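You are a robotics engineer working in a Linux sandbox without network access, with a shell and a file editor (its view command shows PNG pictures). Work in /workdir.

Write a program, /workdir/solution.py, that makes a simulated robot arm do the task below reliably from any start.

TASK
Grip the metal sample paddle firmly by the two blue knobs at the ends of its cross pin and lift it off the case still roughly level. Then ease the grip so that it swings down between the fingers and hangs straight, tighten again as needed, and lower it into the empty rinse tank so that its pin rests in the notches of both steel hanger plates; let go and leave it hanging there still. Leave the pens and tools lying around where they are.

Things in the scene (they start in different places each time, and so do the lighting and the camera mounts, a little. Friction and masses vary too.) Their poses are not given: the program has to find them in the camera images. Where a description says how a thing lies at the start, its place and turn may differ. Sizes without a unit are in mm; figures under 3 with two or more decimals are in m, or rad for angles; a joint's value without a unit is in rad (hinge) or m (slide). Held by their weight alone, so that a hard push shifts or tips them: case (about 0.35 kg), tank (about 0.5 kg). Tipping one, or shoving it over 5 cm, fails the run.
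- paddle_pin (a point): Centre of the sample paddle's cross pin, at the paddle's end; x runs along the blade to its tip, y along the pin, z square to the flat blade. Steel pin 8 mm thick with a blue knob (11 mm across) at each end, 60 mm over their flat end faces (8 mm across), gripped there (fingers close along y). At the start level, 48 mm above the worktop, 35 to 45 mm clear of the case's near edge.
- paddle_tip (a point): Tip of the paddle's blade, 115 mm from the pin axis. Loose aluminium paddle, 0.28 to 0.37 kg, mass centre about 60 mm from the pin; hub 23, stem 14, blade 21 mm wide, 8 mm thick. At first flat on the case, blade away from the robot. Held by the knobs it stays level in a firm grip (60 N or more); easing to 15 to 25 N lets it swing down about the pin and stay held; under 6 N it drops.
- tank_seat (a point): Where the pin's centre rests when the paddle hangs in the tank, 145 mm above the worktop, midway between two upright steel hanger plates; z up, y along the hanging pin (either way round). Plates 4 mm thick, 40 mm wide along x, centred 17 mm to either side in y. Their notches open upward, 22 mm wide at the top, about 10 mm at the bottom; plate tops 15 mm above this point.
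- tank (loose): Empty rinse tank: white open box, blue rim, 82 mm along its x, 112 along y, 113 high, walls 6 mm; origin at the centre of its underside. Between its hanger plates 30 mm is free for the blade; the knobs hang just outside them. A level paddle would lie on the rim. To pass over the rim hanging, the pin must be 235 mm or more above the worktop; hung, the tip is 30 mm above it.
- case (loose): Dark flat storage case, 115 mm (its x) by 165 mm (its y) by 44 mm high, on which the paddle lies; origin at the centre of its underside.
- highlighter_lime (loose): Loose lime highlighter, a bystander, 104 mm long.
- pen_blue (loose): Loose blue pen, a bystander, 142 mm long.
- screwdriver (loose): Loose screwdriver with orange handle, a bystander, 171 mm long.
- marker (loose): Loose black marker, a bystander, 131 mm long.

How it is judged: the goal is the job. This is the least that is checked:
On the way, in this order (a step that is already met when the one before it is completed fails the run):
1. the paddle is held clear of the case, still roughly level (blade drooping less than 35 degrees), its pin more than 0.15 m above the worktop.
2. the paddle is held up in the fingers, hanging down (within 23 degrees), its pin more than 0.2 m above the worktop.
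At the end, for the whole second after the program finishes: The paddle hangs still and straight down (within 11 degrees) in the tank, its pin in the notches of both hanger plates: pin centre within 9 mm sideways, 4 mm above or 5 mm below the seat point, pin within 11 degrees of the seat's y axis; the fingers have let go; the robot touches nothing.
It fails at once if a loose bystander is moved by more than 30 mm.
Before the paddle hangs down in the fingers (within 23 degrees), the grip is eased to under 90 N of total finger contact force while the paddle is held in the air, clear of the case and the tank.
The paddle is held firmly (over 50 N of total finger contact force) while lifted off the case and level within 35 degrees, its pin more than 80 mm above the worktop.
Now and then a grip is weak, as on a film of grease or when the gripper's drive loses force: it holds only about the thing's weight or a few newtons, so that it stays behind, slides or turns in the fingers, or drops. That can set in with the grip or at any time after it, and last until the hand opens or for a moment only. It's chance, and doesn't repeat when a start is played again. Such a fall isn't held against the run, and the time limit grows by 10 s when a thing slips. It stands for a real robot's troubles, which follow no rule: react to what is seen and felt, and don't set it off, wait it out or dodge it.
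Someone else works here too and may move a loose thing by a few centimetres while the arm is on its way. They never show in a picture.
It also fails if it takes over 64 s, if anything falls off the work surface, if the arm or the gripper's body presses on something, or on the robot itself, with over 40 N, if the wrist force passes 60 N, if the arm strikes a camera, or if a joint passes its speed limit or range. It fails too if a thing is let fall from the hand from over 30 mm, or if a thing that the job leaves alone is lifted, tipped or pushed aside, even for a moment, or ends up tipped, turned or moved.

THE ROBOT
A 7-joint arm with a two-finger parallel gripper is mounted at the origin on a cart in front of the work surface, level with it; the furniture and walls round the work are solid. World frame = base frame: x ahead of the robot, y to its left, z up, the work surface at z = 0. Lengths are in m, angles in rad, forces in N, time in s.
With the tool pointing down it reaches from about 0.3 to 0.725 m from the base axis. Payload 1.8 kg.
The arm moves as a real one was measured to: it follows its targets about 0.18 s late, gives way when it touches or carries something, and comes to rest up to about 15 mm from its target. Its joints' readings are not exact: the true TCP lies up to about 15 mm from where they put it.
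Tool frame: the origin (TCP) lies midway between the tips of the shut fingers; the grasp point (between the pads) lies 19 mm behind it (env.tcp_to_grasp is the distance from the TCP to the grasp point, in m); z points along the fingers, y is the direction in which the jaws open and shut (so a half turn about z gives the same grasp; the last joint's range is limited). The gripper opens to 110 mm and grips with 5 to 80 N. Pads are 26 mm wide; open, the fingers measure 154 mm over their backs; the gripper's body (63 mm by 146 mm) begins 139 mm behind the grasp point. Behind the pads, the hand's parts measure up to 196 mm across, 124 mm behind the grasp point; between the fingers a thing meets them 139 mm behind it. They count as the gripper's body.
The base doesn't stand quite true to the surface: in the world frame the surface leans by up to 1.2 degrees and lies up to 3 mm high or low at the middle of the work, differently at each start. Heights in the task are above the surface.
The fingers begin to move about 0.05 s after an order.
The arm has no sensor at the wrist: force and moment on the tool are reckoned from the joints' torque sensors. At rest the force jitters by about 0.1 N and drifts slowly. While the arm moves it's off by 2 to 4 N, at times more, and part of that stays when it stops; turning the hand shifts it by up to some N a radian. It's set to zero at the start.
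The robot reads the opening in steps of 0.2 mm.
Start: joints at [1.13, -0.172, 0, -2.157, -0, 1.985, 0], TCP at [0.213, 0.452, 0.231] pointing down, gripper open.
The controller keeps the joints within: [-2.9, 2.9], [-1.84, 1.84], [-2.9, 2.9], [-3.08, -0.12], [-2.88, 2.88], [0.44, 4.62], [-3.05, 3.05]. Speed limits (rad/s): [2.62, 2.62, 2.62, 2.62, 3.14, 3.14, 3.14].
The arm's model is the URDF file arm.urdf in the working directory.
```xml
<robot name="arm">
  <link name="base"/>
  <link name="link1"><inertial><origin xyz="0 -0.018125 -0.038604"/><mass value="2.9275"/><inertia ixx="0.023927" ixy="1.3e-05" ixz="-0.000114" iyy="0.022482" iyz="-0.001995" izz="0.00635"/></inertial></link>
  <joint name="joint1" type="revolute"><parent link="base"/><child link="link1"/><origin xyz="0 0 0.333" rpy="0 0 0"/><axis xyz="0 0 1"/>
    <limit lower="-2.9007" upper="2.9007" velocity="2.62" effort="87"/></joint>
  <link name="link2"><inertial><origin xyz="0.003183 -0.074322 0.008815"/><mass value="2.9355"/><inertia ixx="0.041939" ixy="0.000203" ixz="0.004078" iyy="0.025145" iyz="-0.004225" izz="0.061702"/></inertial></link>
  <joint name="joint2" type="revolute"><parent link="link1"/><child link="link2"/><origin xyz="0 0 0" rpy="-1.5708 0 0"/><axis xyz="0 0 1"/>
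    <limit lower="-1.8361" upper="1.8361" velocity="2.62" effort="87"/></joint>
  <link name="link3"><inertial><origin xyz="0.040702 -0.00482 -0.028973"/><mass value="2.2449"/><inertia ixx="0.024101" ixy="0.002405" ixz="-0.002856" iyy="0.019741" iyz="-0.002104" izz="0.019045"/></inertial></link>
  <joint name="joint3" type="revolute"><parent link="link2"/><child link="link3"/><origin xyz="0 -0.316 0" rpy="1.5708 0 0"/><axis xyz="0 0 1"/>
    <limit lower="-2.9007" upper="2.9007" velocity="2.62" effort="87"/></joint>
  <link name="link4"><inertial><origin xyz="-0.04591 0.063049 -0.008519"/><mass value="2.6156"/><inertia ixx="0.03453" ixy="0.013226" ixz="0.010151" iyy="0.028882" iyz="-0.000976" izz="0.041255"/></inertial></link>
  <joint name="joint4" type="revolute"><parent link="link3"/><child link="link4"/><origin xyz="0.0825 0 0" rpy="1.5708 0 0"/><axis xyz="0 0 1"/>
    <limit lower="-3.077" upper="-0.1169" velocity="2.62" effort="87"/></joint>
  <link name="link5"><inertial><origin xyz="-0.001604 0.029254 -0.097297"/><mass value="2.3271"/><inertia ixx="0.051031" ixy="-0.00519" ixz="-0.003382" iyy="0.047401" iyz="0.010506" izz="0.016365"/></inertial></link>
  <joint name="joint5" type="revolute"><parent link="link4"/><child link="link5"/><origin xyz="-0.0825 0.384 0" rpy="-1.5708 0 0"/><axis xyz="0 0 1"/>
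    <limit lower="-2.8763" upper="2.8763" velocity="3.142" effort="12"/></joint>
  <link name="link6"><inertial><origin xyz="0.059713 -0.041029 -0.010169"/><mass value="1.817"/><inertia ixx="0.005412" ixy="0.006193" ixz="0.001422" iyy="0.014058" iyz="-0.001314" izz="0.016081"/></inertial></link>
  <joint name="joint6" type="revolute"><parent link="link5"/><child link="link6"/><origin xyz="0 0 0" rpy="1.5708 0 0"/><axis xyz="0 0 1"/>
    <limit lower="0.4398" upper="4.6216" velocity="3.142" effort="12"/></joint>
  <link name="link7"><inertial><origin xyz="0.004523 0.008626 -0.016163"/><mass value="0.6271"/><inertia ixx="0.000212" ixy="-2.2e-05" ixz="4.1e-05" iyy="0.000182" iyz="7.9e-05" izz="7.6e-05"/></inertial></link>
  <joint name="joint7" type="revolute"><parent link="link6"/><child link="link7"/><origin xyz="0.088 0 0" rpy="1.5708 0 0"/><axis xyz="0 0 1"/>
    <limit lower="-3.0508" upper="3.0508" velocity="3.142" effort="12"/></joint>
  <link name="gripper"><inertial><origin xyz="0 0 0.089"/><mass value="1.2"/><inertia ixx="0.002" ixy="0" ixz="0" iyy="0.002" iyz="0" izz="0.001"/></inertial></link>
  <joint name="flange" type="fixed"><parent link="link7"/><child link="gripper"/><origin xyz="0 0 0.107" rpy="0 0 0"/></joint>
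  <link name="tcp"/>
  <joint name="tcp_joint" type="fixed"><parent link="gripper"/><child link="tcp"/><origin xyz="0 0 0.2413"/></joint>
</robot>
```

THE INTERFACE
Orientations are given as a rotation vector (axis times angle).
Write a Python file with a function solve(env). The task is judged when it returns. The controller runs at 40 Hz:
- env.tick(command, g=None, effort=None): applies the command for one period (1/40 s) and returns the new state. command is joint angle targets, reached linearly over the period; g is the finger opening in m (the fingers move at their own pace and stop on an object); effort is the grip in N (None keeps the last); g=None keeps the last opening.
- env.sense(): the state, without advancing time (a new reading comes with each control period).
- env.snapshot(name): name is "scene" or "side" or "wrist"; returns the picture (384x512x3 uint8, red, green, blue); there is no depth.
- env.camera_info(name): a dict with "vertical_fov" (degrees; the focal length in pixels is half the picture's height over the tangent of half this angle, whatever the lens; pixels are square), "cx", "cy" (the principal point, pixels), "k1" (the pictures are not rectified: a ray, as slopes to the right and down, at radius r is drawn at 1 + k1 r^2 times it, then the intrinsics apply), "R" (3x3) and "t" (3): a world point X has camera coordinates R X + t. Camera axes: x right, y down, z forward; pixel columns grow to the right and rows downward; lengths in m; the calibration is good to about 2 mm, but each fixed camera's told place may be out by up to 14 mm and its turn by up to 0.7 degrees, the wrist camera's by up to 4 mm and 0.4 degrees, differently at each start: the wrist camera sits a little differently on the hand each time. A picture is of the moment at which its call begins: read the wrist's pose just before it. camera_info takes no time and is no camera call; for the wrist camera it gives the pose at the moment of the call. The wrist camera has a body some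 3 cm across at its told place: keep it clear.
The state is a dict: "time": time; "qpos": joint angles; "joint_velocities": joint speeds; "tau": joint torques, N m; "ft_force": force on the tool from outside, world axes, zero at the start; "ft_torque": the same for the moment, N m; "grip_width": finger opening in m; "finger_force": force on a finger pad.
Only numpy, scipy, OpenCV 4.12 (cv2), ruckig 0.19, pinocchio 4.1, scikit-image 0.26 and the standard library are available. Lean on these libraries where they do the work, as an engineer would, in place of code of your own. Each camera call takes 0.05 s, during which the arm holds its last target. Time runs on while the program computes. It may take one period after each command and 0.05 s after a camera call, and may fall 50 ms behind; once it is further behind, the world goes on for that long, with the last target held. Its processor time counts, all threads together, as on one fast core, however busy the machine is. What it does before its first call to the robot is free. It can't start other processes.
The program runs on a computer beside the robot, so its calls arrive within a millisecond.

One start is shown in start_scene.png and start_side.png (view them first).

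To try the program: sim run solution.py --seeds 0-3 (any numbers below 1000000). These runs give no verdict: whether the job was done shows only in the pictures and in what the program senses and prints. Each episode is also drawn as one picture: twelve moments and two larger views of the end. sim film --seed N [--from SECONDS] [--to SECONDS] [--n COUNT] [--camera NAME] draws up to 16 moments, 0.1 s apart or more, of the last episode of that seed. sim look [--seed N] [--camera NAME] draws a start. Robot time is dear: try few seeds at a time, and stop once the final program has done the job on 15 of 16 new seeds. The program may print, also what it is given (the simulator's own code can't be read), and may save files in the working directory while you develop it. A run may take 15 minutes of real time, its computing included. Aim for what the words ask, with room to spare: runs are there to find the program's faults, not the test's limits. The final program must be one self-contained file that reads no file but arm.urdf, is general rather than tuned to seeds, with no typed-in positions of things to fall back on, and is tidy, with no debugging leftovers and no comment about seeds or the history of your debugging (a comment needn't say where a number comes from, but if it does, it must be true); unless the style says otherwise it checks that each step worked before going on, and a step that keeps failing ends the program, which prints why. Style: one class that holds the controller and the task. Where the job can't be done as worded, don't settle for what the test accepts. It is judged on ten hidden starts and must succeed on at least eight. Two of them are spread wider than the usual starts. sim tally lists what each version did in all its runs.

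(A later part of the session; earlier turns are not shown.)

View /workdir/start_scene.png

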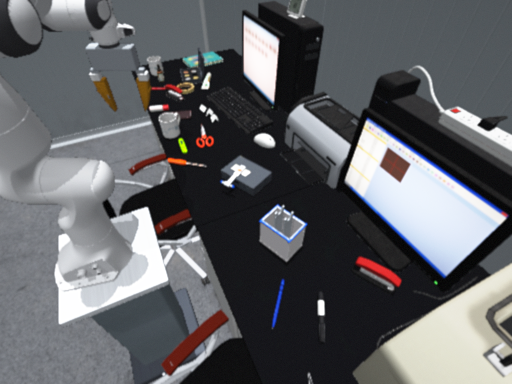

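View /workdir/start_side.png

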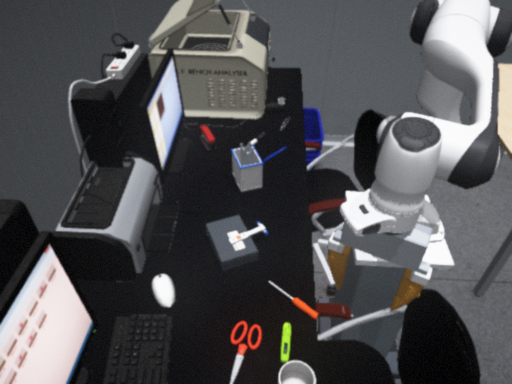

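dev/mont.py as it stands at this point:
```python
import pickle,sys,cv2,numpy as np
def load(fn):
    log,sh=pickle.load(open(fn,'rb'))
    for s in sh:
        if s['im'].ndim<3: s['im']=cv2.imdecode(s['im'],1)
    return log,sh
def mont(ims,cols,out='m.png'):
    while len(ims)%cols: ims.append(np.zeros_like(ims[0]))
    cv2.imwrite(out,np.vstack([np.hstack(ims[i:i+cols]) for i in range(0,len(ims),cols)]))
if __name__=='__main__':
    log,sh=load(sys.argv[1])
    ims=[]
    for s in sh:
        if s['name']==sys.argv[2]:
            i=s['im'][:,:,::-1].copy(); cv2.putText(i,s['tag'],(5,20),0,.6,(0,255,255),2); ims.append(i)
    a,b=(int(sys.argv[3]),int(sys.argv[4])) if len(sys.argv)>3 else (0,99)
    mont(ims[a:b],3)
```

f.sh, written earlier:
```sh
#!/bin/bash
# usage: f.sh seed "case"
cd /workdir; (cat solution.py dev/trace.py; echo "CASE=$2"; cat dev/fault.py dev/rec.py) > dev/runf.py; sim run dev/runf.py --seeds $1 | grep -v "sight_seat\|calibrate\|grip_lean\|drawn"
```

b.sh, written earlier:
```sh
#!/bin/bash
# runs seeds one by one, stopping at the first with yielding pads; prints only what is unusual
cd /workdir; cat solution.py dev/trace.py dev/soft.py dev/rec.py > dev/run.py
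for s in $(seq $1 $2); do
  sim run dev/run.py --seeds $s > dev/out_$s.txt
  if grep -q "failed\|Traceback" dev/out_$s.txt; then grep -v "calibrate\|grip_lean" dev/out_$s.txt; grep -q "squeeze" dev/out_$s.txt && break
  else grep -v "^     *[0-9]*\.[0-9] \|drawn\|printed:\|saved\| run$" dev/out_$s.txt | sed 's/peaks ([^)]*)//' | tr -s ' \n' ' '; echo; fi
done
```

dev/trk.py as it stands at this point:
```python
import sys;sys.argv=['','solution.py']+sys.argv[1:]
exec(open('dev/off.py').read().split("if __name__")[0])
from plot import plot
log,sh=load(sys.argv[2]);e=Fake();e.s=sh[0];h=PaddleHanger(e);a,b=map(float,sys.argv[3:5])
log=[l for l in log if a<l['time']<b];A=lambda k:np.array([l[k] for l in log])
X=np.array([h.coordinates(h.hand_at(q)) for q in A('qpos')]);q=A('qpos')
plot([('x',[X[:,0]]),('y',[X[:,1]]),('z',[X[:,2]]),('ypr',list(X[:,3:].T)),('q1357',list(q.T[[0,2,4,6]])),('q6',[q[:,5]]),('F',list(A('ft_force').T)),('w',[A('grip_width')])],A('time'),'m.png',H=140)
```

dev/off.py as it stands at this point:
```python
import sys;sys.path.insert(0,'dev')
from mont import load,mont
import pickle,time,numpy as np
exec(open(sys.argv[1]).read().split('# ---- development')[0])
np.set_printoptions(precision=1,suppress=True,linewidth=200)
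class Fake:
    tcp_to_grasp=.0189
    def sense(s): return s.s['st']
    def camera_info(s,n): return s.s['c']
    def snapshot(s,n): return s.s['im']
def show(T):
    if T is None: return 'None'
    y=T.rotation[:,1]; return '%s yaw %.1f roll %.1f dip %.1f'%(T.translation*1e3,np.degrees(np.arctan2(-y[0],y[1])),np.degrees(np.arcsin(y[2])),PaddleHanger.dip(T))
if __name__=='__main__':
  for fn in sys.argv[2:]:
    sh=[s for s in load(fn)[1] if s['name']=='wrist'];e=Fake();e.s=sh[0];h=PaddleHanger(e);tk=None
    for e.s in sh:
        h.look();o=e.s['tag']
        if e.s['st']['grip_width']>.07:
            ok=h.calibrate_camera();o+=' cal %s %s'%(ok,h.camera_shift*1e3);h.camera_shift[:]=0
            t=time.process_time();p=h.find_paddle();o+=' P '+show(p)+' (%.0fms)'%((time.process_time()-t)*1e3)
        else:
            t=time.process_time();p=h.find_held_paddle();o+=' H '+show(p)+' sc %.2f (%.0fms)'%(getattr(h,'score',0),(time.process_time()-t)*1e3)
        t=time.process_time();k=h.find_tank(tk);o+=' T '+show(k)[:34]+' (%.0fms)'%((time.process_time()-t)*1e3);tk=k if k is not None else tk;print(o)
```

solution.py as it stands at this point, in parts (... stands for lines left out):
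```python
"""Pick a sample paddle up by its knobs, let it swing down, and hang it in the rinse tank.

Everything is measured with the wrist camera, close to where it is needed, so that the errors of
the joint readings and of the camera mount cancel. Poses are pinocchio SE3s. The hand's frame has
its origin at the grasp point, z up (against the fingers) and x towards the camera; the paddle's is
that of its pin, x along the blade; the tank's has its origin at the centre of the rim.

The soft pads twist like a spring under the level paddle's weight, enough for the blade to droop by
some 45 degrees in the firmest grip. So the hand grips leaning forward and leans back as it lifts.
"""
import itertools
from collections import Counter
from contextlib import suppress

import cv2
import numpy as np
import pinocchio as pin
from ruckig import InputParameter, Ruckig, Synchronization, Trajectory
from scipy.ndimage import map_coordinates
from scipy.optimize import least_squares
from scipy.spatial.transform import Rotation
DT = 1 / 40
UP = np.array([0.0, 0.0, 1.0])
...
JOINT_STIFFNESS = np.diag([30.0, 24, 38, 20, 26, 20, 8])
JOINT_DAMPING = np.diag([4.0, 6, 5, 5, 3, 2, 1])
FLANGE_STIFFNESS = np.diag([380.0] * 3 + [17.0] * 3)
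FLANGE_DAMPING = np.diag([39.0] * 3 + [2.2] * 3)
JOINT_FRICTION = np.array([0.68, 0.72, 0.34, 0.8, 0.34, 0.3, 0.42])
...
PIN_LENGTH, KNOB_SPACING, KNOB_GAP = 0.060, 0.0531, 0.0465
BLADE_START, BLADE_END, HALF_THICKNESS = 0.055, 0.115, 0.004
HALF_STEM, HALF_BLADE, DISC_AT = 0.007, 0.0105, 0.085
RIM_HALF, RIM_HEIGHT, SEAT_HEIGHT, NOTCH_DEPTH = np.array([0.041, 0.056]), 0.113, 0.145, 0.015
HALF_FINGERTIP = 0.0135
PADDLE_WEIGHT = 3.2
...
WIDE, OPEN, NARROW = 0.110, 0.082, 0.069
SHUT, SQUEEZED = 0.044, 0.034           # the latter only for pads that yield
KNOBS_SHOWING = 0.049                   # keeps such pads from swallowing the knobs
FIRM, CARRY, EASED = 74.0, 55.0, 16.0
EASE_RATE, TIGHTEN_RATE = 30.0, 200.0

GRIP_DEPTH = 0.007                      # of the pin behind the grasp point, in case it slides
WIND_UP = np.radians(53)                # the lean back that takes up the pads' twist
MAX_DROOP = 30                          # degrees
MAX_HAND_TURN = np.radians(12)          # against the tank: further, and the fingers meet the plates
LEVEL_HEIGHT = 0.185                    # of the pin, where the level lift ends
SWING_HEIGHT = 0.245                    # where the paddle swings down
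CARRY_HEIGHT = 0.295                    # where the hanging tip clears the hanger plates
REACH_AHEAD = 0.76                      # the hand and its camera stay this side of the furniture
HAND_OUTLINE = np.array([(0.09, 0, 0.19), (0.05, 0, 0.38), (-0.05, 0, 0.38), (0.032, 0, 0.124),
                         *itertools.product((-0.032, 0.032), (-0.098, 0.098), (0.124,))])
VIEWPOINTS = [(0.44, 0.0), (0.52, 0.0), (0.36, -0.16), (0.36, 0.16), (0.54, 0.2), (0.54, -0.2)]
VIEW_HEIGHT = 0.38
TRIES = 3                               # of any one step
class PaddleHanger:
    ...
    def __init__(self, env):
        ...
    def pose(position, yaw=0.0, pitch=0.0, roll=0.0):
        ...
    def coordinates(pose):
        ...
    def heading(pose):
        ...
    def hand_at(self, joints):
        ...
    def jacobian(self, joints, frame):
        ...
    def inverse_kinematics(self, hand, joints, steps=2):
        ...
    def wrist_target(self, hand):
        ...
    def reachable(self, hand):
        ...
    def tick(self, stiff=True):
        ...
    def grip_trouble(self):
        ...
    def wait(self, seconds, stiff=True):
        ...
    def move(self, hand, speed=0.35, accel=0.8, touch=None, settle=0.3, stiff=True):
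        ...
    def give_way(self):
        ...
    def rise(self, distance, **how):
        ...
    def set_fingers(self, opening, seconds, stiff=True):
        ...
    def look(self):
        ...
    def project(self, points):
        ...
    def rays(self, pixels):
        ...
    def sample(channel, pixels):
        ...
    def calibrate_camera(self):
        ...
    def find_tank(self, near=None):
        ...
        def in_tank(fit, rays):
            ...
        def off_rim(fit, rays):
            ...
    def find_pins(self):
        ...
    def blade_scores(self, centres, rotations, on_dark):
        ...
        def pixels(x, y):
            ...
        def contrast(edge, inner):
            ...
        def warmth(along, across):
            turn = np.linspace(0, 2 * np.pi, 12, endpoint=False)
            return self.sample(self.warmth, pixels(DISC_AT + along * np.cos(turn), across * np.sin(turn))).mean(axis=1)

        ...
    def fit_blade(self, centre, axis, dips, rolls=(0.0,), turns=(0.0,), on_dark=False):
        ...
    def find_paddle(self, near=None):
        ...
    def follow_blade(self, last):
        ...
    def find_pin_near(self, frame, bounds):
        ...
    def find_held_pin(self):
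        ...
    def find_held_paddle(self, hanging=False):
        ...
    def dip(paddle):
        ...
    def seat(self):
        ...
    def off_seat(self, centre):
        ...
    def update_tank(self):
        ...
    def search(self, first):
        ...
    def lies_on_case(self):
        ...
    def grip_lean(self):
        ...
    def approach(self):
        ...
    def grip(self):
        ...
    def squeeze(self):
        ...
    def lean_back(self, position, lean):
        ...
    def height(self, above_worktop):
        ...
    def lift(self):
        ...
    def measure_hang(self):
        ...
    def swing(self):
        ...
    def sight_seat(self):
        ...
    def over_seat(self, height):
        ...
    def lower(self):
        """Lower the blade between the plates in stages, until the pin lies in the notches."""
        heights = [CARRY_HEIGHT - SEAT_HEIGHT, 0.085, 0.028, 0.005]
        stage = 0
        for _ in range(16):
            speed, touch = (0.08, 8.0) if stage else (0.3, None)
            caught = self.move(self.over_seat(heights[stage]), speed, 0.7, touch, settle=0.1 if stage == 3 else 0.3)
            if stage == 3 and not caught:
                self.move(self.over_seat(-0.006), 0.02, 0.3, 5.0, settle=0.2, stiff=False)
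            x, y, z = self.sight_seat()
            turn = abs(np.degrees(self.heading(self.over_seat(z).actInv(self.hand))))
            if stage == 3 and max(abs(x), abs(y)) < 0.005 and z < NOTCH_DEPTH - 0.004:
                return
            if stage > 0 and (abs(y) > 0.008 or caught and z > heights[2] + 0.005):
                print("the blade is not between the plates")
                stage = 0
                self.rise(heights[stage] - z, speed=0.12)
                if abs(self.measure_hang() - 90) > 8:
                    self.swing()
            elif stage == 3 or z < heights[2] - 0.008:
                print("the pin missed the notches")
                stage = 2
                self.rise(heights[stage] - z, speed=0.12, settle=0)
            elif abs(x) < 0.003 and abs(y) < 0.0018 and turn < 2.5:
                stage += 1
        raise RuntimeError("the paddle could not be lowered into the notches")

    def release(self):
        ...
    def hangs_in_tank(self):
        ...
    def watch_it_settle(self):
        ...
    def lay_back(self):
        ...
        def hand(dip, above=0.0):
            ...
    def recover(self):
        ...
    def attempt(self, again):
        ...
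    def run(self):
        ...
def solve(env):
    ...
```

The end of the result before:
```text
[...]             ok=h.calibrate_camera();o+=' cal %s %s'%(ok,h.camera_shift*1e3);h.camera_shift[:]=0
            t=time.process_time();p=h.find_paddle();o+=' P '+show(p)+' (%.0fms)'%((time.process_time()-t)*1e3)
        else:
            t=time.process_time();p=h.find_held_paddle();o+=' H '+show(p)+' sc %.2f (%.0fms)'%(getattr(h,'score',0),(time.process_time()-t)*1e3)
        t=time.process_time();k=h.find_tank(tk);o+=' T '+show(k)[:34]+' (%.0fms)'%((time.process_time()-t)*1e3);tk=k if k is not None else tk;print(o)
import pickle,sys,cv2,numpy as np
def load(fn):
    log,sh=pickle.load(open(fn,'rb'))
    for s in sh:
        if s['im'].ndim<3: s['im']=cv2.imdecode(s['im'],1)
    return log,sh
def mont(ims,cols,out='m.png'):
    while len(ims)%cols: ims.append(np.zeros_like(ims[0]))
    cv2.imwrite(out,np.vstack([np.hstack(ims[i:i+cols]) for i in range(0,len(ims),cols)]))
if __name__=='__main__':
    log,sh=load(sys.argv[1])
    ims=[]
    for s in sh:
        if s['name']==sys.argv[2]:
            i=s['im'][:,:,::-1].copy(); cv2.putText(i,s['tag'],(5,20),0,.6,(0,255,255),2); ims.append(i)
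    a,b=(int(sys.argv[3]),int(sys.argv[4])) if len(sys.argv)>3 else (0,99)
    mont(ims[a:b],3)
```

```bash
cd /workdir && cat > dev/sag.py <<'E'
import sys;sys.argv=['','solution.py']+sys.argv[1:]
exec(open('dev/off.py').read().split("if __name__")[0])
for fn in sys.argv[2:]:
    log,sh=load(fn);e=Fake();e.s=sh[0];h=PaddleHanger(e);h.look();h.calibrate_camera();print(fn)
    for e.s in sh:
        st=e.s['st'];t=st['time']
        if t<22 or st['grip_width']>.05: continue
        h.grasp=h.pose([0,0,.006]);d,sc=h.find_held_paddle()
        print('  %.2f w%.1f F%.0f z %.0f lean %.1f dip %.1f sc %.1f'%(t,st['grip_width']*1e3,st['finger_force'],h.hand.translation[2]*1e3,h.dip(h.hand),d,sc))
E
python3 dev/sag.py data/r_20925_6650.pkl data/r_20925_2819.pkl
```

```text
data/r_20925_6650.pkl
  25.38 w43.6 F43 z 62 lean -7.8 dip 8.4 sc 2.7
  26.10 w43.6 F43 z 92 lean -10.0 dip 22.8 sc 2.4
  26.88 w43.6 F43 z 127 lean -14.5 dip 46.4 sc 2.6
  28.30 w43.6 F43 z 183 lean 14.9 dip 64.0 sc 3.1
  28.35 w43.6 F43 z 183 lean 14.9 dip 63.6 sc 3.1
  28.40 w43.6 F43 z 183 lean 14.9 dip 62.4 sc 3.1
  28.45 w43.6 F43 z 183 lean 14.9 dip 61.6 sc 3.1
  28.50 w43.6 F43 z 183 lean 14.9 dip 60.8 sc 3.1
  28.55 w43.6 F43 z 183 lean 14.9 dip 60.4 sc 3.1
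  30.10 w43.6 F43 z 181 lean -19.8 dip 63.6 sc 3.0
  30.15 w43.6 F43 z 181 lean -19.8 dip 63.2 sc 3.0
  30.20 w43.6 F43 z 181 lean -19.9 dip 63.2 sc 3.0
  30.25 w43.6 F43 z 182 lean -19.9 dip 62.8 sc 3.0
  30.30 w43.6 F43 z 182 lean -19.9 dip 62.8 sc 3.0
  30.35 w43.6 F43 z 182 lean -19.9 dip 62.4 sc 3.0
  30.40 w43.6 F43 z 182 lean -19.9 dip 62.4 sc 3.0
  30.45 w43.6 F43 z 182 lean -19.9 dip 62.4 sc 3.0
  30.50 w43.6 F43 z 182 lean -19.9 dip 62.4 sc 3.0
  30.55 w43.6 F43 z 182 lean -19.9 dip 62.8 sc 3.0
  30.60 w43.6 F43 z 182 lean -19.9 dip 62.8 sc 3.0
  30.65 w43.6 F43 z 182 lean -19.9 dip 62.8 sc 3.0
  31.95 w43.6 F43 z 183 lean -0.1 dip 63.2 sc 3.1
  42.73 w42.1 F49 z 62 lean -7.8 dip 8.8 sc 2.5
  43.45 w42.1 F49 z 93 lean -10.2 dip 22.0 sc 1.9
  44.23 w42.1 F48 z 127 lean -14.6 dip 48.4 sc 2.6
  50.50 w42.5 F47 z 65 lean -7.7 dip 9.6 sc 2.0
  51.23 w42.5 F47 z 95 lean -10.0 dip 22.8 sc 2.1
  52.00 w42.5 F47 z 130 lean -14.5 dip 46.8 sc 2.6
  58.33 w42.1 F31 z 58 lean -5.4 dip 6.0 sc 1.8
  59.10 w42.1 F31 z 88 lean -10.0 dip 27.6 sc 1.5
  59.85 w42.1 F31 z 124 lean -12.3 dip 49.2 sc 2.2
data/r_20925_2819.pkl
  25.65 w43.6 F43 z 66 lean -7.7 dip 8.8 sc 2.4
  26.38 w43.6 F43 z 96 lean -10.0 dip 25.2 sc 2.5
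  27.15 w43.6 F43 z 131 lean -14.6 dip 46.8 sc 3.0
  28.57 w43.6 F43 z 187 lean 14.9 dip 61.2 sc 3.1
  28.62 w43.6 F43 z 187 lean 14.9 dip 60.8 sc 3.1
  28.68 w43.6 F43 z 187 lean 14.9 dip 60.4 sc 3.1
  28.73 w43.6 F43 z 187 lean 14.9 dip 59.6 sc 3.1
  28.77 w43.6 F43 z 187 lean 14.9 dip 59.2 sc 3.1
  28.82 w43.6 F43 z 187 lean 14.9 dip 59.6 sc 3.1
  30.38 w43.6 F43 z 185 lean -19.8 dip 60.4 sc 2.9
  30.43 w43.6 F43 z 185 lean -19.9 dip 60.4 sc 2.9
  30.48 w43.6 F43 z 185 lean -19.9 dip 60.4 sc 2.9
  30.52 w43.6 F43 z 185 lean -19.9 dip 60.0 sc 2.9
  30.57 w43.6 F43 z 186 lean -19.9 dip 59.6 sc 2.9
  30.62 w43.6 F43 z 186 lean -19.9 dip 59.6 sc 2.9
  30.68 w43.6 F43 z 186 lean -19.9 dip 59.6 sc 2.9
  30.73 w43.6 F43 z 186 lean -19.9 dip 59.6 sc 2.9
  30.77 w43.6 F43 z 186 lean -19.9 dip 59.6 sc 2.9
  30.82 w43.6 F43 z 186 lean -19.9 dip 59.6 sc 2.9
  30.88 w43.6 F43 z 186 lean -19.9 dip 59.6 sc 2.9
  30.93 w43.6 F43 z 186 lean -19.9 dip 60.0 sc 2.9
  32.23 w43.6 F43 z 187 lean -0.1 dip 60.8 sc 3.1
  42.67 w42.1 F49 z 66 lean -7.8 dip 8.4 sc 2.7
  43.40 w42.1 F49 z 96 lean -10.0 dip 25.2 sc 2.7
  44.17 w42.1 F49 z 130 lean -14.6 dip 46.8 sc 3.0
  50.48 w42.5 F47 z 69 lean -7.7 dip 9.6 sc 2.7
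  51.20 w42.5 F47 z 99 lean -10.0 dip 25.2 sc 2.7
  51.98 w42.5 F47 z 134 lean -14.6 dip 46.0 sc 3.0
  58.30 w42.1 F31 z 62 lean -7.7 dip 8.4 sc 1.7
  59.02 w42.1 F31 z 93 lean -10.0 dip 26.0 sc 1.7
  59.80 w42.1 F31 z 127 lean -14.6 dip 48.4 sc 2.6
```

```bash
cd /workdir && cp dev/before_squeeze.py solution.py && dev/f.sh 50 "('lower',1.3,0,0.05)"; dev/f.sh 51 "('lower',4.6,0,0.05)"
```

```text
seed 50: ran (51.79 s, 0.59 s of it while the program computed)
  peaks (forces smoothed over 0.04 s; joint_speed as a share of its limit): {'wrist_N': 4.57, 'joint_speed': 0.49}
  printed:
     2.0 search [463.7 248.8  58. ] y1.3 r0.0 d6.0 T [ 498.2 -218.1  111.8] y1.8 r0.0 d-0.0
     6.2 approach [458.3 253.2  50.5] y-0.5 r0.0 d2.0 in hand [-0.4  0.   7.9] y0.3 r-0.3 d-34.0
     7.0 grip [-1.5  0.1  5.6] y0.3 r-0.3 d-34.0
     8.9 find_held_paddle droop -0.0 score 2.77 lean -10
     10.2 find_held_paddle droop -3.2 score 2.84 lean -17
    lifted, drooping by -3 degrees
     10.2 lift [-1.3  0.1  5.8] y0.1 r0.0 d13.7 lean -17
     14.4 measure_hang [-1.3  0.1  5.6] y0.4 r-0.1 d88.4 e55
    swung down to 88 degrees
     FAULT at 15.7 ('lower', 1.3, 0, 0.05)
    lower failed at 16.1 s: the paddle slipped out of the fingers
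    search failed at 27.4 s: the paddle is nowhere to be seen
    search failed at 38.6 s: the paddle is nowhere to be seen
    search failed at 49.9 s: the paddle is nowhere to be seen
    giving up: the search step failed 3 times
    saved data/r_21891_7540.pkl
1 run
seed 51: ran (45.67 s, 0.37 s of it while the program computed)
  peaks (forces smoothed over 0.04 s; joint_speed as a share of its limit): {'wrist_N': 13.67, 'joint_speed': 0.49}
  printed:
     2.0 search [ 553.9 -179.3   50.4] y-47.1 r-0.0 d-2.0 T [507.7 105.5 115.5] y10.4 r0.0 d-0.0
     6.2 approach [ 545.2 -176.9   48.7] y-46.4 r0.0 d2.0 in hand [-0.9  0.1  6.3] y-0.2 r0.1 d-33.9
       w/ff 65.6/0 63.4/0 61.3/0 59.1/1 55.4/33 54.5/36 54.1/41 53.6/46 53.0/51 52.5/56 52.1/61 49.1/27 47.5/27 48.6/19 49.7/17 50.4/16 50.8/16 51.0/16 51.2/16 51.2/16
    grip failed at 7.0 s: the grip is only 16 N
     10.0 approach [ 545.1 -177.    48.7] y-45.7 r0.0 d2.0 in hand [-0.7 -0.6  6.1] y0.3 r-0.4 d-34.1
     10.8 grip [-0.7 -0.6  6.1] y0.3 r-0.4 d-34.1
     12.7 find_held_paddle droop 3.2 score 2.89 lean -10
     13.9 find_held_paddle droop 57.6 score 2.70 lean -17
    lift failed at 14.0 s: a grip of 37 N does not keep the paddle level
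     15.2 find_held_paddle droop 69.6 score 3.05 lean -0
     22.3 approach [ 547.3 -179.9   48.8] y-46.8 r0.0 d2.0 in hand [-0.7 -0.3  6.5] y0.3 r-0.3 d-34.0
     23.1 grip [-0.7 -0.3  6.5] y0.3 r-0.3 d-34.0
     25.1 find_held_paddle droop 6.0 score 3.02 lean -10
     26.3 find_held_paddle droop 58.4 score 2.75 lean -17
    lift failed at 26.4 s: a grip of 37 N does not keep the paddle level
     27.5 find_held_paddle droop 69.6 score 3.06 lean -0
     34.6 approach [ 545.2 -178.5   49.1] y-47.0 r-0.0 d2.0 in hand [-0.7 -0.2  7. ] y0.1 r-0.1 d-34.0
     35.5 grip [-0.7 -0.3  7. ] y0.1 r-0.1 d-34.0
     37.4 find_held_paddle droop 3.6 score 2.85 lean -10
     38.6 find_held_paddle droop 59.2 score 2.75 lean -17
    lift failed at 38.7 s: a grip of 37 N does not keep the paddle level
    giving up: the lift step failed 3 times
     39.9 find_held_paddle droop 70.0 score 3.06 lean -0
    saved data/r_21934_1319.pkl
1 run
```

```bash
cd /workdir && ls -t pics | head -4; python3 dev/mont.py data/r_21891_7540.pkl wrist 14 23 2>&1 | tail -1; ls m.png
```

View /workdir/m.png

```text
film_67_51.png
film_66_50.png
part_10_60.png
film_65_60.png
m.png
```

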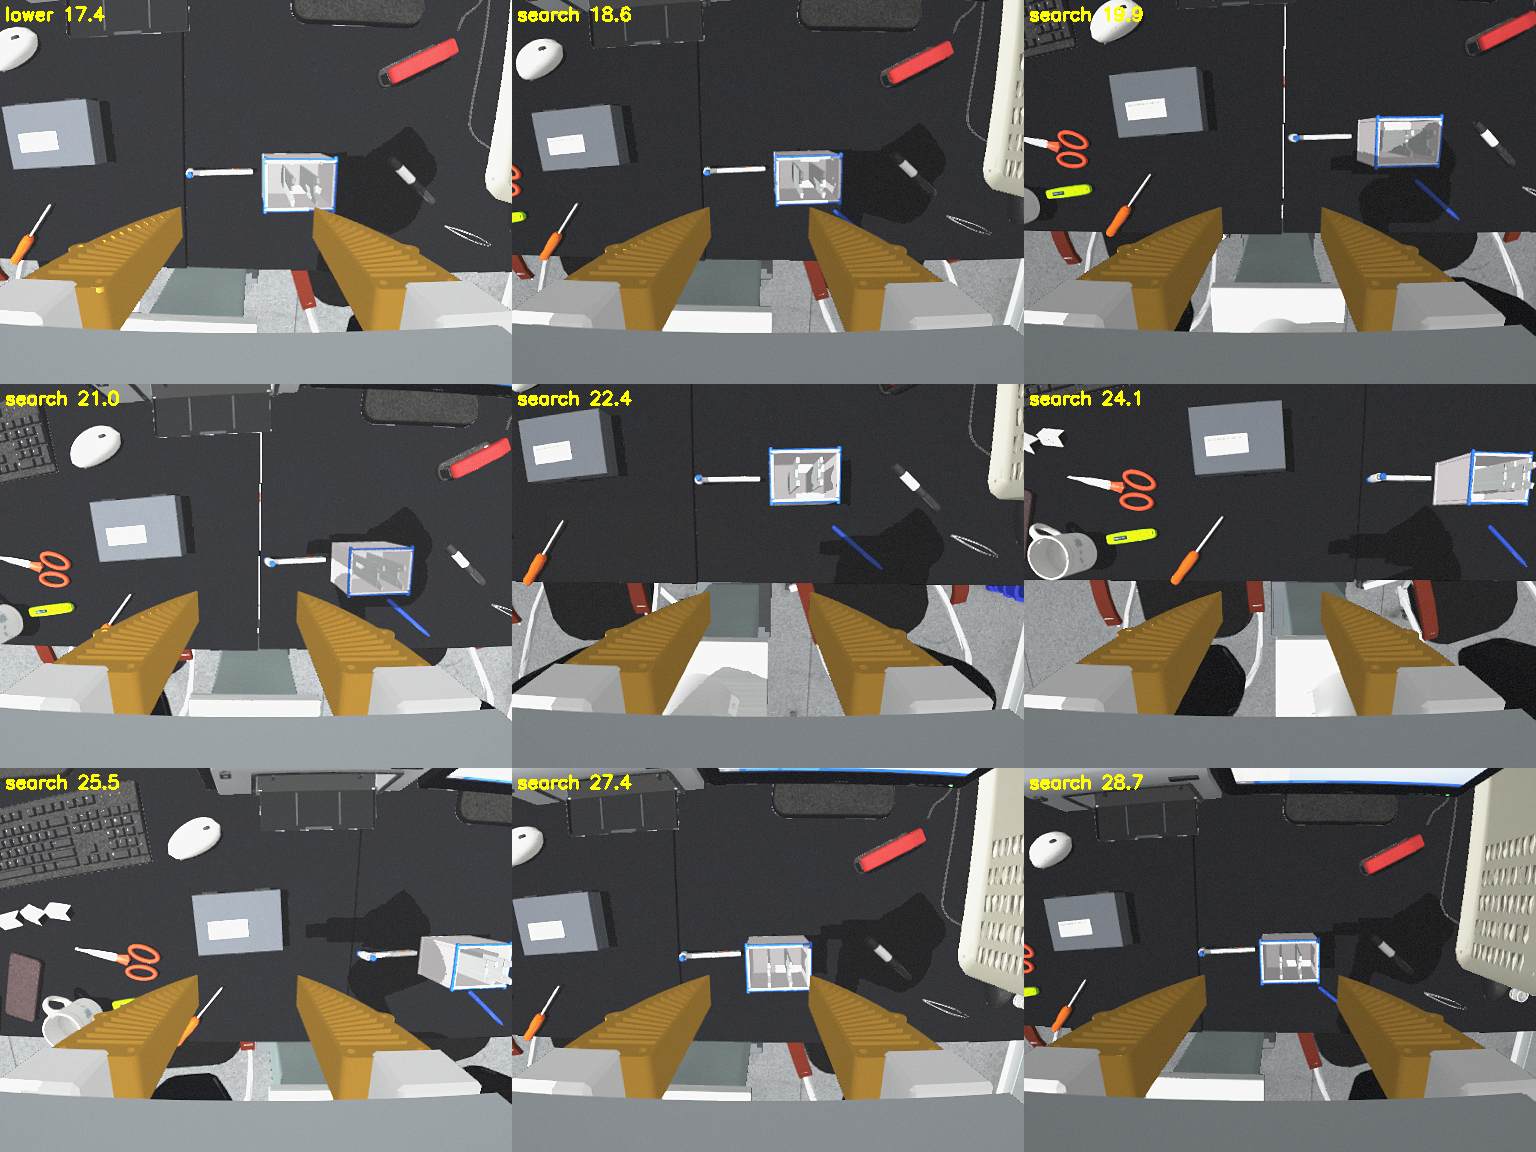

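```bash
cd /workdir && dev/f.sh 52 "('lower',4.4,0,0.05)"
```

```text
seed 52: ran (25.87 s, 0.49 s of it while the program computed)
  peaks (forces smoothed over 0.04 s; joint_speed as a share of its limit): {'wrist_N': 4.27, 'joint_speed': 0.49}
  printed:
     2.0 search [ 561.5 -132.7   49.2] y-29.6 r0.0 d-2.0 T [533.9 277.8 117.4] y-22.6 r0.0 d0.0
     5.9 approach [ 556.8 -131.    47.8] y-30.4 r0.0 d2.0 in hand [-0.5  0.4  7. ] y-0.2 r0.1 d-24.9
     6.7 grip [-0.6  0.3  6.6] y-0.2 r0.1 d-24.9
     8.4 find_held_paddle droop 7.2 score 2.85 lean -10
     9.7 find_held_paddle droop 0.8 score 3.09 lean -21
    lifted, drooping by 1 degrees
     9.7 lift [-0.7  0.2  6.9] y-0.9 r1.8 d22.1 lean -21
     13.9 measure_hang [-0.4  0.2  7.3] y-0.2 r-0.9 d88.8 e55
    swung down to 89 degrees
     16.1 sight_seat [  1.1  -5.3 151.6] g [-0.6  0.3  6.3] T [534.4 282.6 114.6] y-22.3 r0. F [ 2.1 -1.2 -3.5]
     16.9 sight_seat [ -0.7  -0.3 148.4] g [-0.6  0.3  6.3] T [534.8 282.4 115.8] y-22.4 r0. F [ 1.8 -1.1 -3.9]
     18.3 sight_seat [ 0.8  0.5 85.3] g [-0.5  0.4  7.1] T [534.2 282.5 116. ] y-22.6 r0. F [ 1.   0.3 -2.7]
     FAULT at 18.3 ('lower', 4.4, 0, 0.05)
     19.6 sight_seat [-0.2 -0.8 23.9] g [-1.6  0.1  3.8] T [533.8 283.1 116.4] y-22.2 r0. F [ 1.3 -0.4 -3.3]
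     21.3 sight_seat [ 1.2 -0.3 -0.7] g [-1.5  0.1  3.8] T [533.2 283.3 115.5] y-22.2 r0. F [-2.1 -1.8  1.6]
     23.2 hangs_in_tank True [array([ 1.4, -0.2,  0.4])]
    done at 24.1 s: the paddle hangs still in the tank
    saved data/r_22057_4122.pkl
1 run
```

```bash
cd /workdir && dev/f.sh 53 "('lower',4.3,0,0.25)"
```

```text
seed 53: ran (24.22 s, 0.38 s of it while the program computed)
  peaks (forces smoothed over 0.04 s; joint_speed as a share of its limit): {'wrist_N': 4.98, 'joint_speed': 0.49}
  printed:
     2.0 search [ 518.1 -306.4   59.4] y21.9 r0.0 d10.0 T [521.2  71.1 116.7] y8.3 r0.0 d-0.0
     6.1 approach [ 512.3 -308.6   54.3] y26.6 r0.0 d6.0 in hand [-0.1  0.4  7.2] y0.6 r-0.2 d-18.0
     6.9 grip [-1.1  0.7  3.9] y0.6 r-0.2 d-18.0
     9.0 find_held_paddle droop 6.0 score 2.98 lean -29
     10.3 find_held_paddle droop 8.8 score 3.21 lean -29
    lifted, drooping by 9 degrees
     10.3 lift [-1.1  0.6  4.3] y0.5 r-2.3 d37.8 lean -29
     14.5 measure_hang [-1.1  0.7  4.5] y0.3 r-2.1 d89.0 e55
    swung down to 89 degrees
     16.6 sight_seat [  1.5  -2.8 154.3] g [0.3 0.2 8. ] T [521.1  71.9 115.9] y8.3 r0.0  F [ 3.9 -1.3 -2. ]
     17.3 sight_seat [  0.5  -0.3 150.6] g [0.4 0.2 8.1] T [520.5  72.  114.8] y8.6 r0.0  F [ 2.2 -1.1 -0.8]
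     18.8 sight_seat [ 1.  -1.2 85.4] g [0.3 0.2 8.2] T [519.5  72.6 114.2] y8.4 r0.0  F [ 2.4  1.4 -1.6]
     FAULT at 18.8 ('lower', 4.3, 0, 0.25)
    lower failed at 19.4 s: the paddle slipped out of the fingers
     22.1 hangs_in_tank True [array([-0.2, -0.7, -1.9])]
    done at 22.6 s: the paddle hangs still in the tank
    saved data/r_22097_5343.pkl
1 run
```

```bash
cd /workdir && python3 - <<'E'
exec(open('dev/ed.py').read())
rep("""The soft pads twist like a spring under the level paddle's weight, enough for the blade to droop by
some 45 degrees in the firmest grip. So the hand grips leaning forward and leans back as it lifts.""",
"""The hold on the knobs twists under the level paddle's weight, enough for the blade to droop by some
45 degrees in the firmest grip. So the hand grips leaning forward and leans back as it lifts.""")
rep("# the lean back that takes up the pads' twist","# the lean back that takes up the hold's twist")
rep("""            return self.sample(self.warmth, pixels(DISC_AT + along * np.cos(turn), across * np.sin(turn))).mean(axis=1)
""","""            ring = pixels(DISC_AT + along * np.cos(turn), across * np.sin(turn))
            return self.sample(self.warmth, ring).mean(axis=1)
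""")
rep("""            caught = self.move(self.over_seat(heights[stage]), speed, 0.7, touch, settle=0.1 if stage == 3 else 0.3)
""","""            settle = 0.1 if stage == 3 else 0.3
            caught = self.move(self.over_seat(heights[stage]), speed, 0.7, touch, settle)
""")
save()
import re,ast
for n in re.findall(r'\b[A-Z][A-Z_]+\b',s):
    if len(re.findall(r'\b'+n+r'\b',s))==1: print('once',n)
for f in ast.walk(ast.parse(s)):
    if isinstance(f,ast.FunctionDef) and len(re.findall(r'\b'+f.name+r'\b',s))==1: print('unused',f.name)
print([(i+1,len(l)) for i,l in enumerate(s.split('\n')) if len(l)>112], 'seed' in s.lower())
E
sim run solution.py --seeds 100-103 | sed 's/peaks ([^)]*)/peaks/'
```

```text
once LOCAL_WORLD_ALIGNED
once TM_CCORR
once MORPH_OPEN
once ZXY
unused __init__
[(426, 114), (447, 113), (500, 113), (510, 113)] False
seed 100: ran (25.42 s)
  peaks: {'wrist_N': 4.87, 'joint_speed': 0.49}
  printed:
    lifted, drooping by 8 degrees
    swung down to 88 degrees
    done at 24.1 s: the paddle hangs still in the tank
seed 101: ran (40.53 s)
  peaks: {'wrist_N': 4.47, 'joint_speed': 0.49}
  printed:
    lift failed at 8.6 s: the grip lost its force
    grip failed at 14.6 s: the grip is only 37 N
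    lift failed at 21.6 s: a grip of 37 N does not keep the paddle level
    lift failed at 33.8 s: a grip of 37 N does not keep the paddle level
    giving up: the lift step failed 3 times
seed 102: ran (26.37 s)
  peaks: {'wrist_N': 4.8, 'joint_speed': 0.49}; upsets: ['tank was moved 26 mm at 4.1 s']
  printed:
    lifted, drooping by 6 degrees
    swung down to 90 degrees
    done at 25.1 s: the paddle hangs still in the tank
seed 103: ran (28.82 s)
  peaks: {'wrist_N': 7.22, 'joint_speed': 0.49}; upsets: ['tank was moved 18 mm at 17.8 s']
  printed:
    lifted, drooping by 14 degrees
    swung down to 88 degrees
    the blade is not between the plates
    done at 27.5 s: the paddle hangs still in the tank
seed 100 drawn, picture: /workdir/pics/film_73_100.png
seed 101 drawn, picture: /workdir/pics/film_73_101.png
seed 102 drawn, picture: /workdir/pics/film_73_102.png
seed 103 drawn, picture: /workdir/pics/film_73_103.png
4 run
```

```bash
cd /workdir && sed -i 's/t<22 or/t<float(os.environ.get("T0",22)) or/; 1s/^/import os;/' dev/sag.py && T0=9 python3 dev/sag.py data/r_21301_839.pkl data/r_21934_1319.pkl; python3 - <<'E'
import sys;sys.path.insert(0,'dev')
from mont import *
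ims=[]
for f,ts in (('data/r_21301_839.pkl',(12.4,13.7,14.95)),('data/r_20925_6650.pkl',(28.55,30.6,31.95))):
    log,sh=load(f)
    for t in ts:
        s=min(sh,key=lambda s:abs(s['st']['time']-t)); i=cv2.resize(s['im'][90:290,156:356,::-1],None,fx=2.4,fy=2.4,interpolation=cv2.INTER_CUBIC).copy(); cv2.putText(i,s['tag'],(5,20),0,.6,(0,255,255),2); ims.append(i)
mont(ims,3)
E
```

View /workdir/m.png

```text
data/r_21301_839.pkl
  10.60 w44.9 F37 z 37 lean 36.0 dip -0.4 sc 3.0
  12.47 w44.9 F37 z 56 lean -7.8 dip 8.4 sc 3.1
  13.78 w44.9 F37 z 182 lean -16.9 dip 61.6 sc 3.0
  15.00 w44.9 F37 z 184 lean -0.1 dip 72.0 sc 3.0
  23.35 w44.9 F37 z 37 lean 36.0 dip -0.4 sc 3.1
  25.23 w44.9 F37 z 56 lean -7.8 dip 8.0 sc 3.0
  26.52 w44.9 F37 z 182 lean -16.9 dip 61.6 sc 3.0
  27.75 w44.9 F37 z 184 lean -0.1 dip 72.0 sc 3.0
  35.90 w44.9 F37 z 36 lean 36.0 dip -0.4 sc 3.1
  37.77 w44.9 F37 z 55 lean -7.8 dip 8.4 sc 3.1
  39.08 w44.9 F37 z 182 lean -16.9 dip 61.6 sc 3.0
  40.30 w44.9 F37 z 184 lean -0.1 dip 72.0 sc 3.0
data/r_21934_1319.pkl
  10.78 w44.9 F37 z 43 lean 36.1 dip -1.2 sc 2.9
  12.70 w44.9 F37 z 62 lean -10.1 dip 4.0 sc 2.9
  13.95 w44.9 F37 z 179 lean -16.8 dip 58.8 sc 2.7
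  15.18 w44.9 F37 z 182 lean -0.2 dip 70.4 sc 3.1
  23.12 w44.9 F37 z 43 lean 36.0 dip -1.2 sc 2.8
  25.05 w44.9 F37 z 62 lean -10.1 dip 6.8 sc 3.0
  26.30 w44.9 F37 z 179 lean -16.8 dip 58.8 sc 2.8
  27.52 w44.9 F37 z 182 lean -0.2 dip 70.0 sc 3.1
  35.45 w44.9 F37 z 43 lean 36.0 dip -1.6 sc 2.9
  37.38 w44.9 F37 z 62 lean -10.0 dip 4.4 sc 2.8
  38.62 w44.9 F37 z 179 lean -16.8 dip 59.6 sc 2.8
  39.85 w44.9 F37 z 181 lean -0.2 dip 70.4 sc 3.1
```

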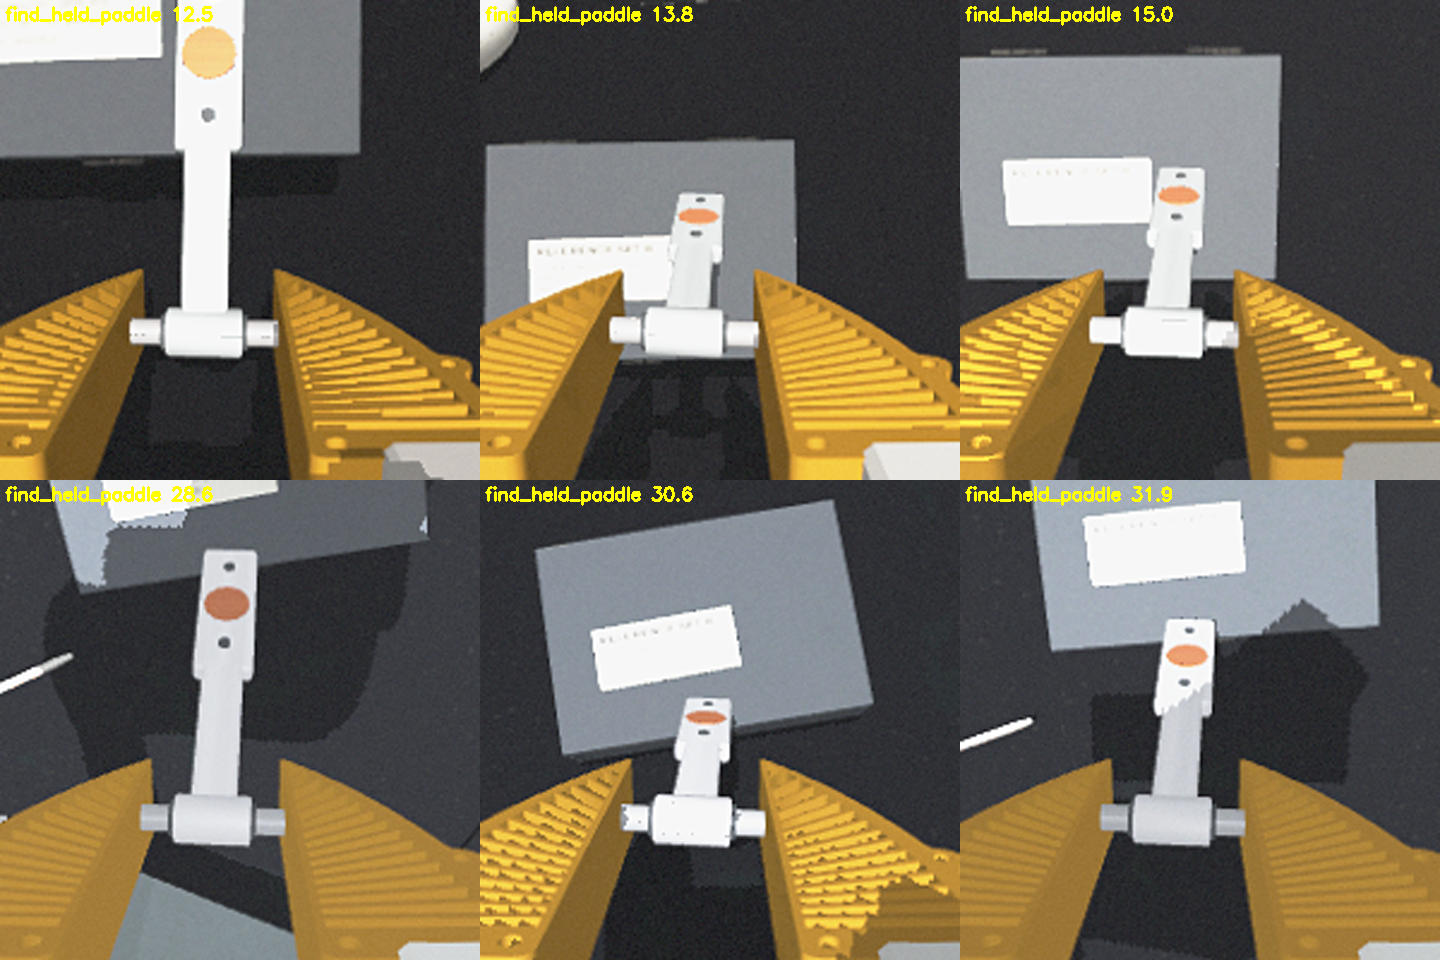

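```bash
cd /workdir && cat > dev/probe.py <<'E'

# ---- development: grip the knobs at several places along the fingers ----
def _probe(s,depths):
    global GRIP_DEPTH
    for d in depths:
        if s.state['time']>52: return
        GRIP_DEPTH=d*1e-3
        s.approach()
        if s.rest is None: s.rest=s.pose(s.paddle.translation,s.heading(s.paddle))
        s.effort=s.wanted_effort=73; s.set_fingers(.061,.25); o=[]
        for s.opening in np.r_[np.linspace(.060,.046,15),.046]:
            s.tick(); s.tick(); o.append('%.1f/%.0f'%(s.state['grip_width']*1e3,s.state['finger_force']))
        print('DEPTH',d,*o)
        s.grasp=s.hand.actInv(s.paddle)
        if d==depths[-1]:
            s.holding=True; s.firm_force=0; s.opening=SHUT; s.lifted=False; s.lift(); return
        s.set_fingers(OPEN,.4); s.wait(.2); s.look(); s.paddle=s.find_paddle(s.paddle)
        s.rise(.01,settle=0)
_fp=PaddleHanger.find_pin_near
PaddleHanger.find_pin_near=lambda s,f,b:_fp(s,f,[b[0],b[1],max(b[2],.04)] if b[2]>.02 else b)
E
(cat solution.py dev/trace.py dev/probe.py; cat <<'E'
def _run(s):
    s.search([]); _probe(s,(12,16,20,24))
PaddleHanger.run=_run
E
cat dev/rec.py) > dev/run.py; sim run dev/run.py --seeds 57 | grep -v "calibrate\|grip_lean"
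```

```text
seed 57: ran (25.07 s, 0.2 s of it while the program computed)
  peaks (forces smoothed over 0.04 s; joint_speed as a share of its limit): {'wrist_N': 4.66, 'joint_speed': 0.49}
  printed:
     2.0 search [426.3 149.9  50.9] y9.3 r0.0 d2.0 T [ 532.5 -124.8  114.5] y10.1 r0.0 d-0.0
     6.0 approach [422.  151.8  47.4] y9.6 r0.0 d2.0 in hand [-0.8  0.  10.9] y0.8 r-0.5 d-33.9
    DEPTH 12 64.1/0 61.5/0 59.7/0 58.6/1 57.6/6 56.7/15 56.0/25 55.2/34 54.3/43 53.6/51 52.8/60 51.9/65 51.0/74 50.8/75 50.8/75 50.8/75
     10.2 approach [421.8 151.7  47.2] y9.5 r0.0 d2.0 in hand [-0.5 -0.1 15.1] y0.6 r-0.4 d-33.9
    DEPTH 16 64.1/0 61.5/0 59.7/0 58.6/1 57.6/5 56.7/15 56.0/25 55.2/35 54.5/45 53.6/55 52.8/64 52.1/73 51.9/74 51.9/74 51.9/74 51.9/74
     15.2 approach [422.3 151.9  47.7] y9.7 r0.0 d2.0 in hand [ 0.  -0.9 20.7] y-0.1 r-0.0 d-34.0
    DEPTH 20 64.1/0 61.5/0 59.7/0 58.6/0 57.6/3 56.7/11 55.8/19 54.9/26 54.3/33 53.4/40 52.5/48 51.7/55 50.8/62 49.9/69 49.5/73 49.5/73
     19.5 approach [422.  152.7  47.6] y9.3 r-0.0 d2.0 in hand [-0.3  0.9 24.9] y0.8 r-0.4 d-34.0
    DEPTH 24 64.1/0 61.5/0 59.7/0 58.6/0 57.6/3 56.7/11 55.8/19 54.9/26 54.3/34 53.4/41 52.5/49 51.7/56 50.8/64 50.1/72 49.9/72 49.9/72
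     22.3 find_held_paddle droop 8.0 score 2.64 lean -3
     23.5 find_held_paddle droop 19.6 score 2.99 lean -17
    lifted, drooping by 20 degrees
     23.5 lift [-1.1  0.2 22.6] y1.0 r-1.4 d36.4 lean -17
    saved data/r_22249_8794.pkl
seed 57 drawn, picture: /workdir/pics/film_74_57.png
1 run
```

```bash
cd /workdir && cat > dev/soft.py <<'E'

# ---- development: if the pads yield, try what restores the grip ----
class _Soft(Exception): pass
_t=PaddleHanger.tick
def _tick(s,stiff=True):
    _t(s,stiff); st=s.state
    if not hasattr(s,'exp') and s.env.phase in('grip','lift','swing','lower') and 5<st['finger_force']<45 and st['grip_width']<.0512 and s.target[2]>(.16 if s.env.phase=='lower' else 0):
        s.n=getattr(s,'n',0)+1
        if s.n>8: s.exp=1; raise _Soft
PaddleHanger.tick=_tick
_r=PaddleHanger.run
def _run(s):
    s.env.phase=''
    try: _r(s)
    except _Soft:
        print('squeeze study: failed at',s.state['time'],s.env.phase); s.lifted=False; s.firm_force=0
        s.recover()
        if s.paddle is None: s.search([])
        s.rise(.03); s.effort=s.wanted_effort=80; s.opening=0; s.wait(1.0); print('shut',s.state['grip_width'],s.state['finger_force']); s.opening=WIDE; s.wait(1.0); s.opening=OPEN
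        _probe(s,(5,24))
PaddleHanger.run=_run
E
sed -i 's#dev/trace.py dev/soft.py#dev/trace.py dev/probe.py dev/soft.py#' dev/b.sh; dev/b.sh 66 73
```

```text
seed 66: ran (26.07 s, 0.53 s of it while the program computed) : {'wrist_N': 4.86, 'joint_speed': 0.49}; upsets: ['tank was moved 17 mm at 15.4 s'] lifted, drooping by 9 degrees swung down to 90 degrees done at 24.2 s: the paddle hangs still in the tank 
seed 67: ran (24.38 s, 0.38 s of it while the program computed) : {'wrist_N': 5.1, 'joint_speed': 0.49} lifted, drooping by 10 degrees swung down to 87 degrees done at 22.7 s: the paddle hangs still in the tank 
seed 68: ran (29.99 s, 0.57 s of it while the program computed) : {'wrist_N': 6.41, 'joint_speed': 0.49}; upsets: ['tank was moved 26 mm at 17.9 s'] lifted, drooping by 5 degrees swung down to 89 degrees the blade is not between the plates done at 28.1 s: the paddle hangs still in the tank 
seed 69: ran (17.28 s, 0.11 s of it while the program computed)
  peaks (forces smoothed over 0.04 s; joint_speed as a share of its limit): {'wrist_N': 6.25, 'joint_speed': 0.49}
  printed:
     2.0 search [494.  230.3  49.9] y40.5 r0.0 d-2.0 T [ 668.3 -194.8  120.3] y-3.4 r0.0 d0.0
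     6.1 approach [490.  231.9  51.5] y40.7 r-0.0 d-2.0 in hand [-0.3  1.1  7.3] y-0.4 r0.4 d-38.0
     6.9 grip [-0.1  0.1  7.4] y-0.4 r0.4 d-38.0
     8.8 find_held_paddle droop 2.4 score 2.40 lean -8
     10.1 find_held_paddle droop 6.8 score 3.02 lean -17
    lifted, drooping by 7 degrees
     10.1 lift [-1.1  0.1  5.3] y-1.1 r0.7 d23.7 lean -17
    squeeze study: failed at 12.8 swing
     13.9 find_held_paddle droop 63.6 score 0.64 lean 0
    Traceback (most recent call last):
      File "/workdir/dev/run.py", line 848, in _run
        try: _r(s)
             ~~^^^
      File "/workdir/dev/run.py", line 766, in run
        self.attempt(again=bool(failures))
        ~~~~~~~~~~~~^^^^^^^^^^^^^^^^^^^^^^
      File "/workdir/dev/run.py", line 759, in attempt
        step()
        ~~~~^^
      File "/workdir/dev/run.py", line 793, in w
        r=o(s,*a,**k); m=f(s,r)
      File "/workdir/dev/run.py", line 618, in swing
        self.move(self.pose(place, yaw), 0.1, 0.3, settle=0.1)
        ~~~~~~~~~^^^^^^^^^^^^^^^^^^^^^^^^^^^^^^^^^^^^^^^^^^^^^
      File "/workdir/dev/run.py", line 209, in move
        self.tick(stiff)
        ~~~~~~~~~^^^^^^^
      File "/workdir/dev/run.py", line 843, in _tick
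        if s.n>8: s.exp=1; raise _Soft
                           ^^^^^^^^^^^
    program._Soft
    
    During handling of the above exception, another exception occurred:
    
    Traceback (most recent call last):
      File "/workdir/dev/run.py", line 875, in solve
        try: _solve(r)
             ~~~~~~^^^
      File "/workdir/dev/run.py", line 781, in solve
        PaddleHanger(env).run()
        ~~~~~~~~~~~~~~~~~~~~~^^
      File "/workdir/dev/run.py", line 851, in _run
        s.recover()
        ~~~~~~~~~^^
      File "/workdir/dev/run.py", line 735, in recover
        self.lay_back()
        ~~~~~~~~~~~~~^^
      File "/workdir/dev/run.py", line 793, in w
        r=o(s,*a,**k); m=f(s,r)
      File "/workdir/dev/run.py", line 729, in lay_back
        self.move(hand(angle), 0.15, 1.2, touch=15.0, settle=0, stiff=False)
        ~~~~~~~~~^^^^^^^^^^^^^^^^^^^^^^^^^^^^^^^^^^^^^^^^^^^^^^^^^^^^^^^^^^^
      File "/workdir/dev/run.py", line 220, in move
        raise RuntimeError(trouble)
    RuntimeError: the paddle slipped out of the fingers
    
    saved data/r_22414_4391.pkl
seed 69 drawn, picture: /workdir/pics/film_78_69.png
1 run
```

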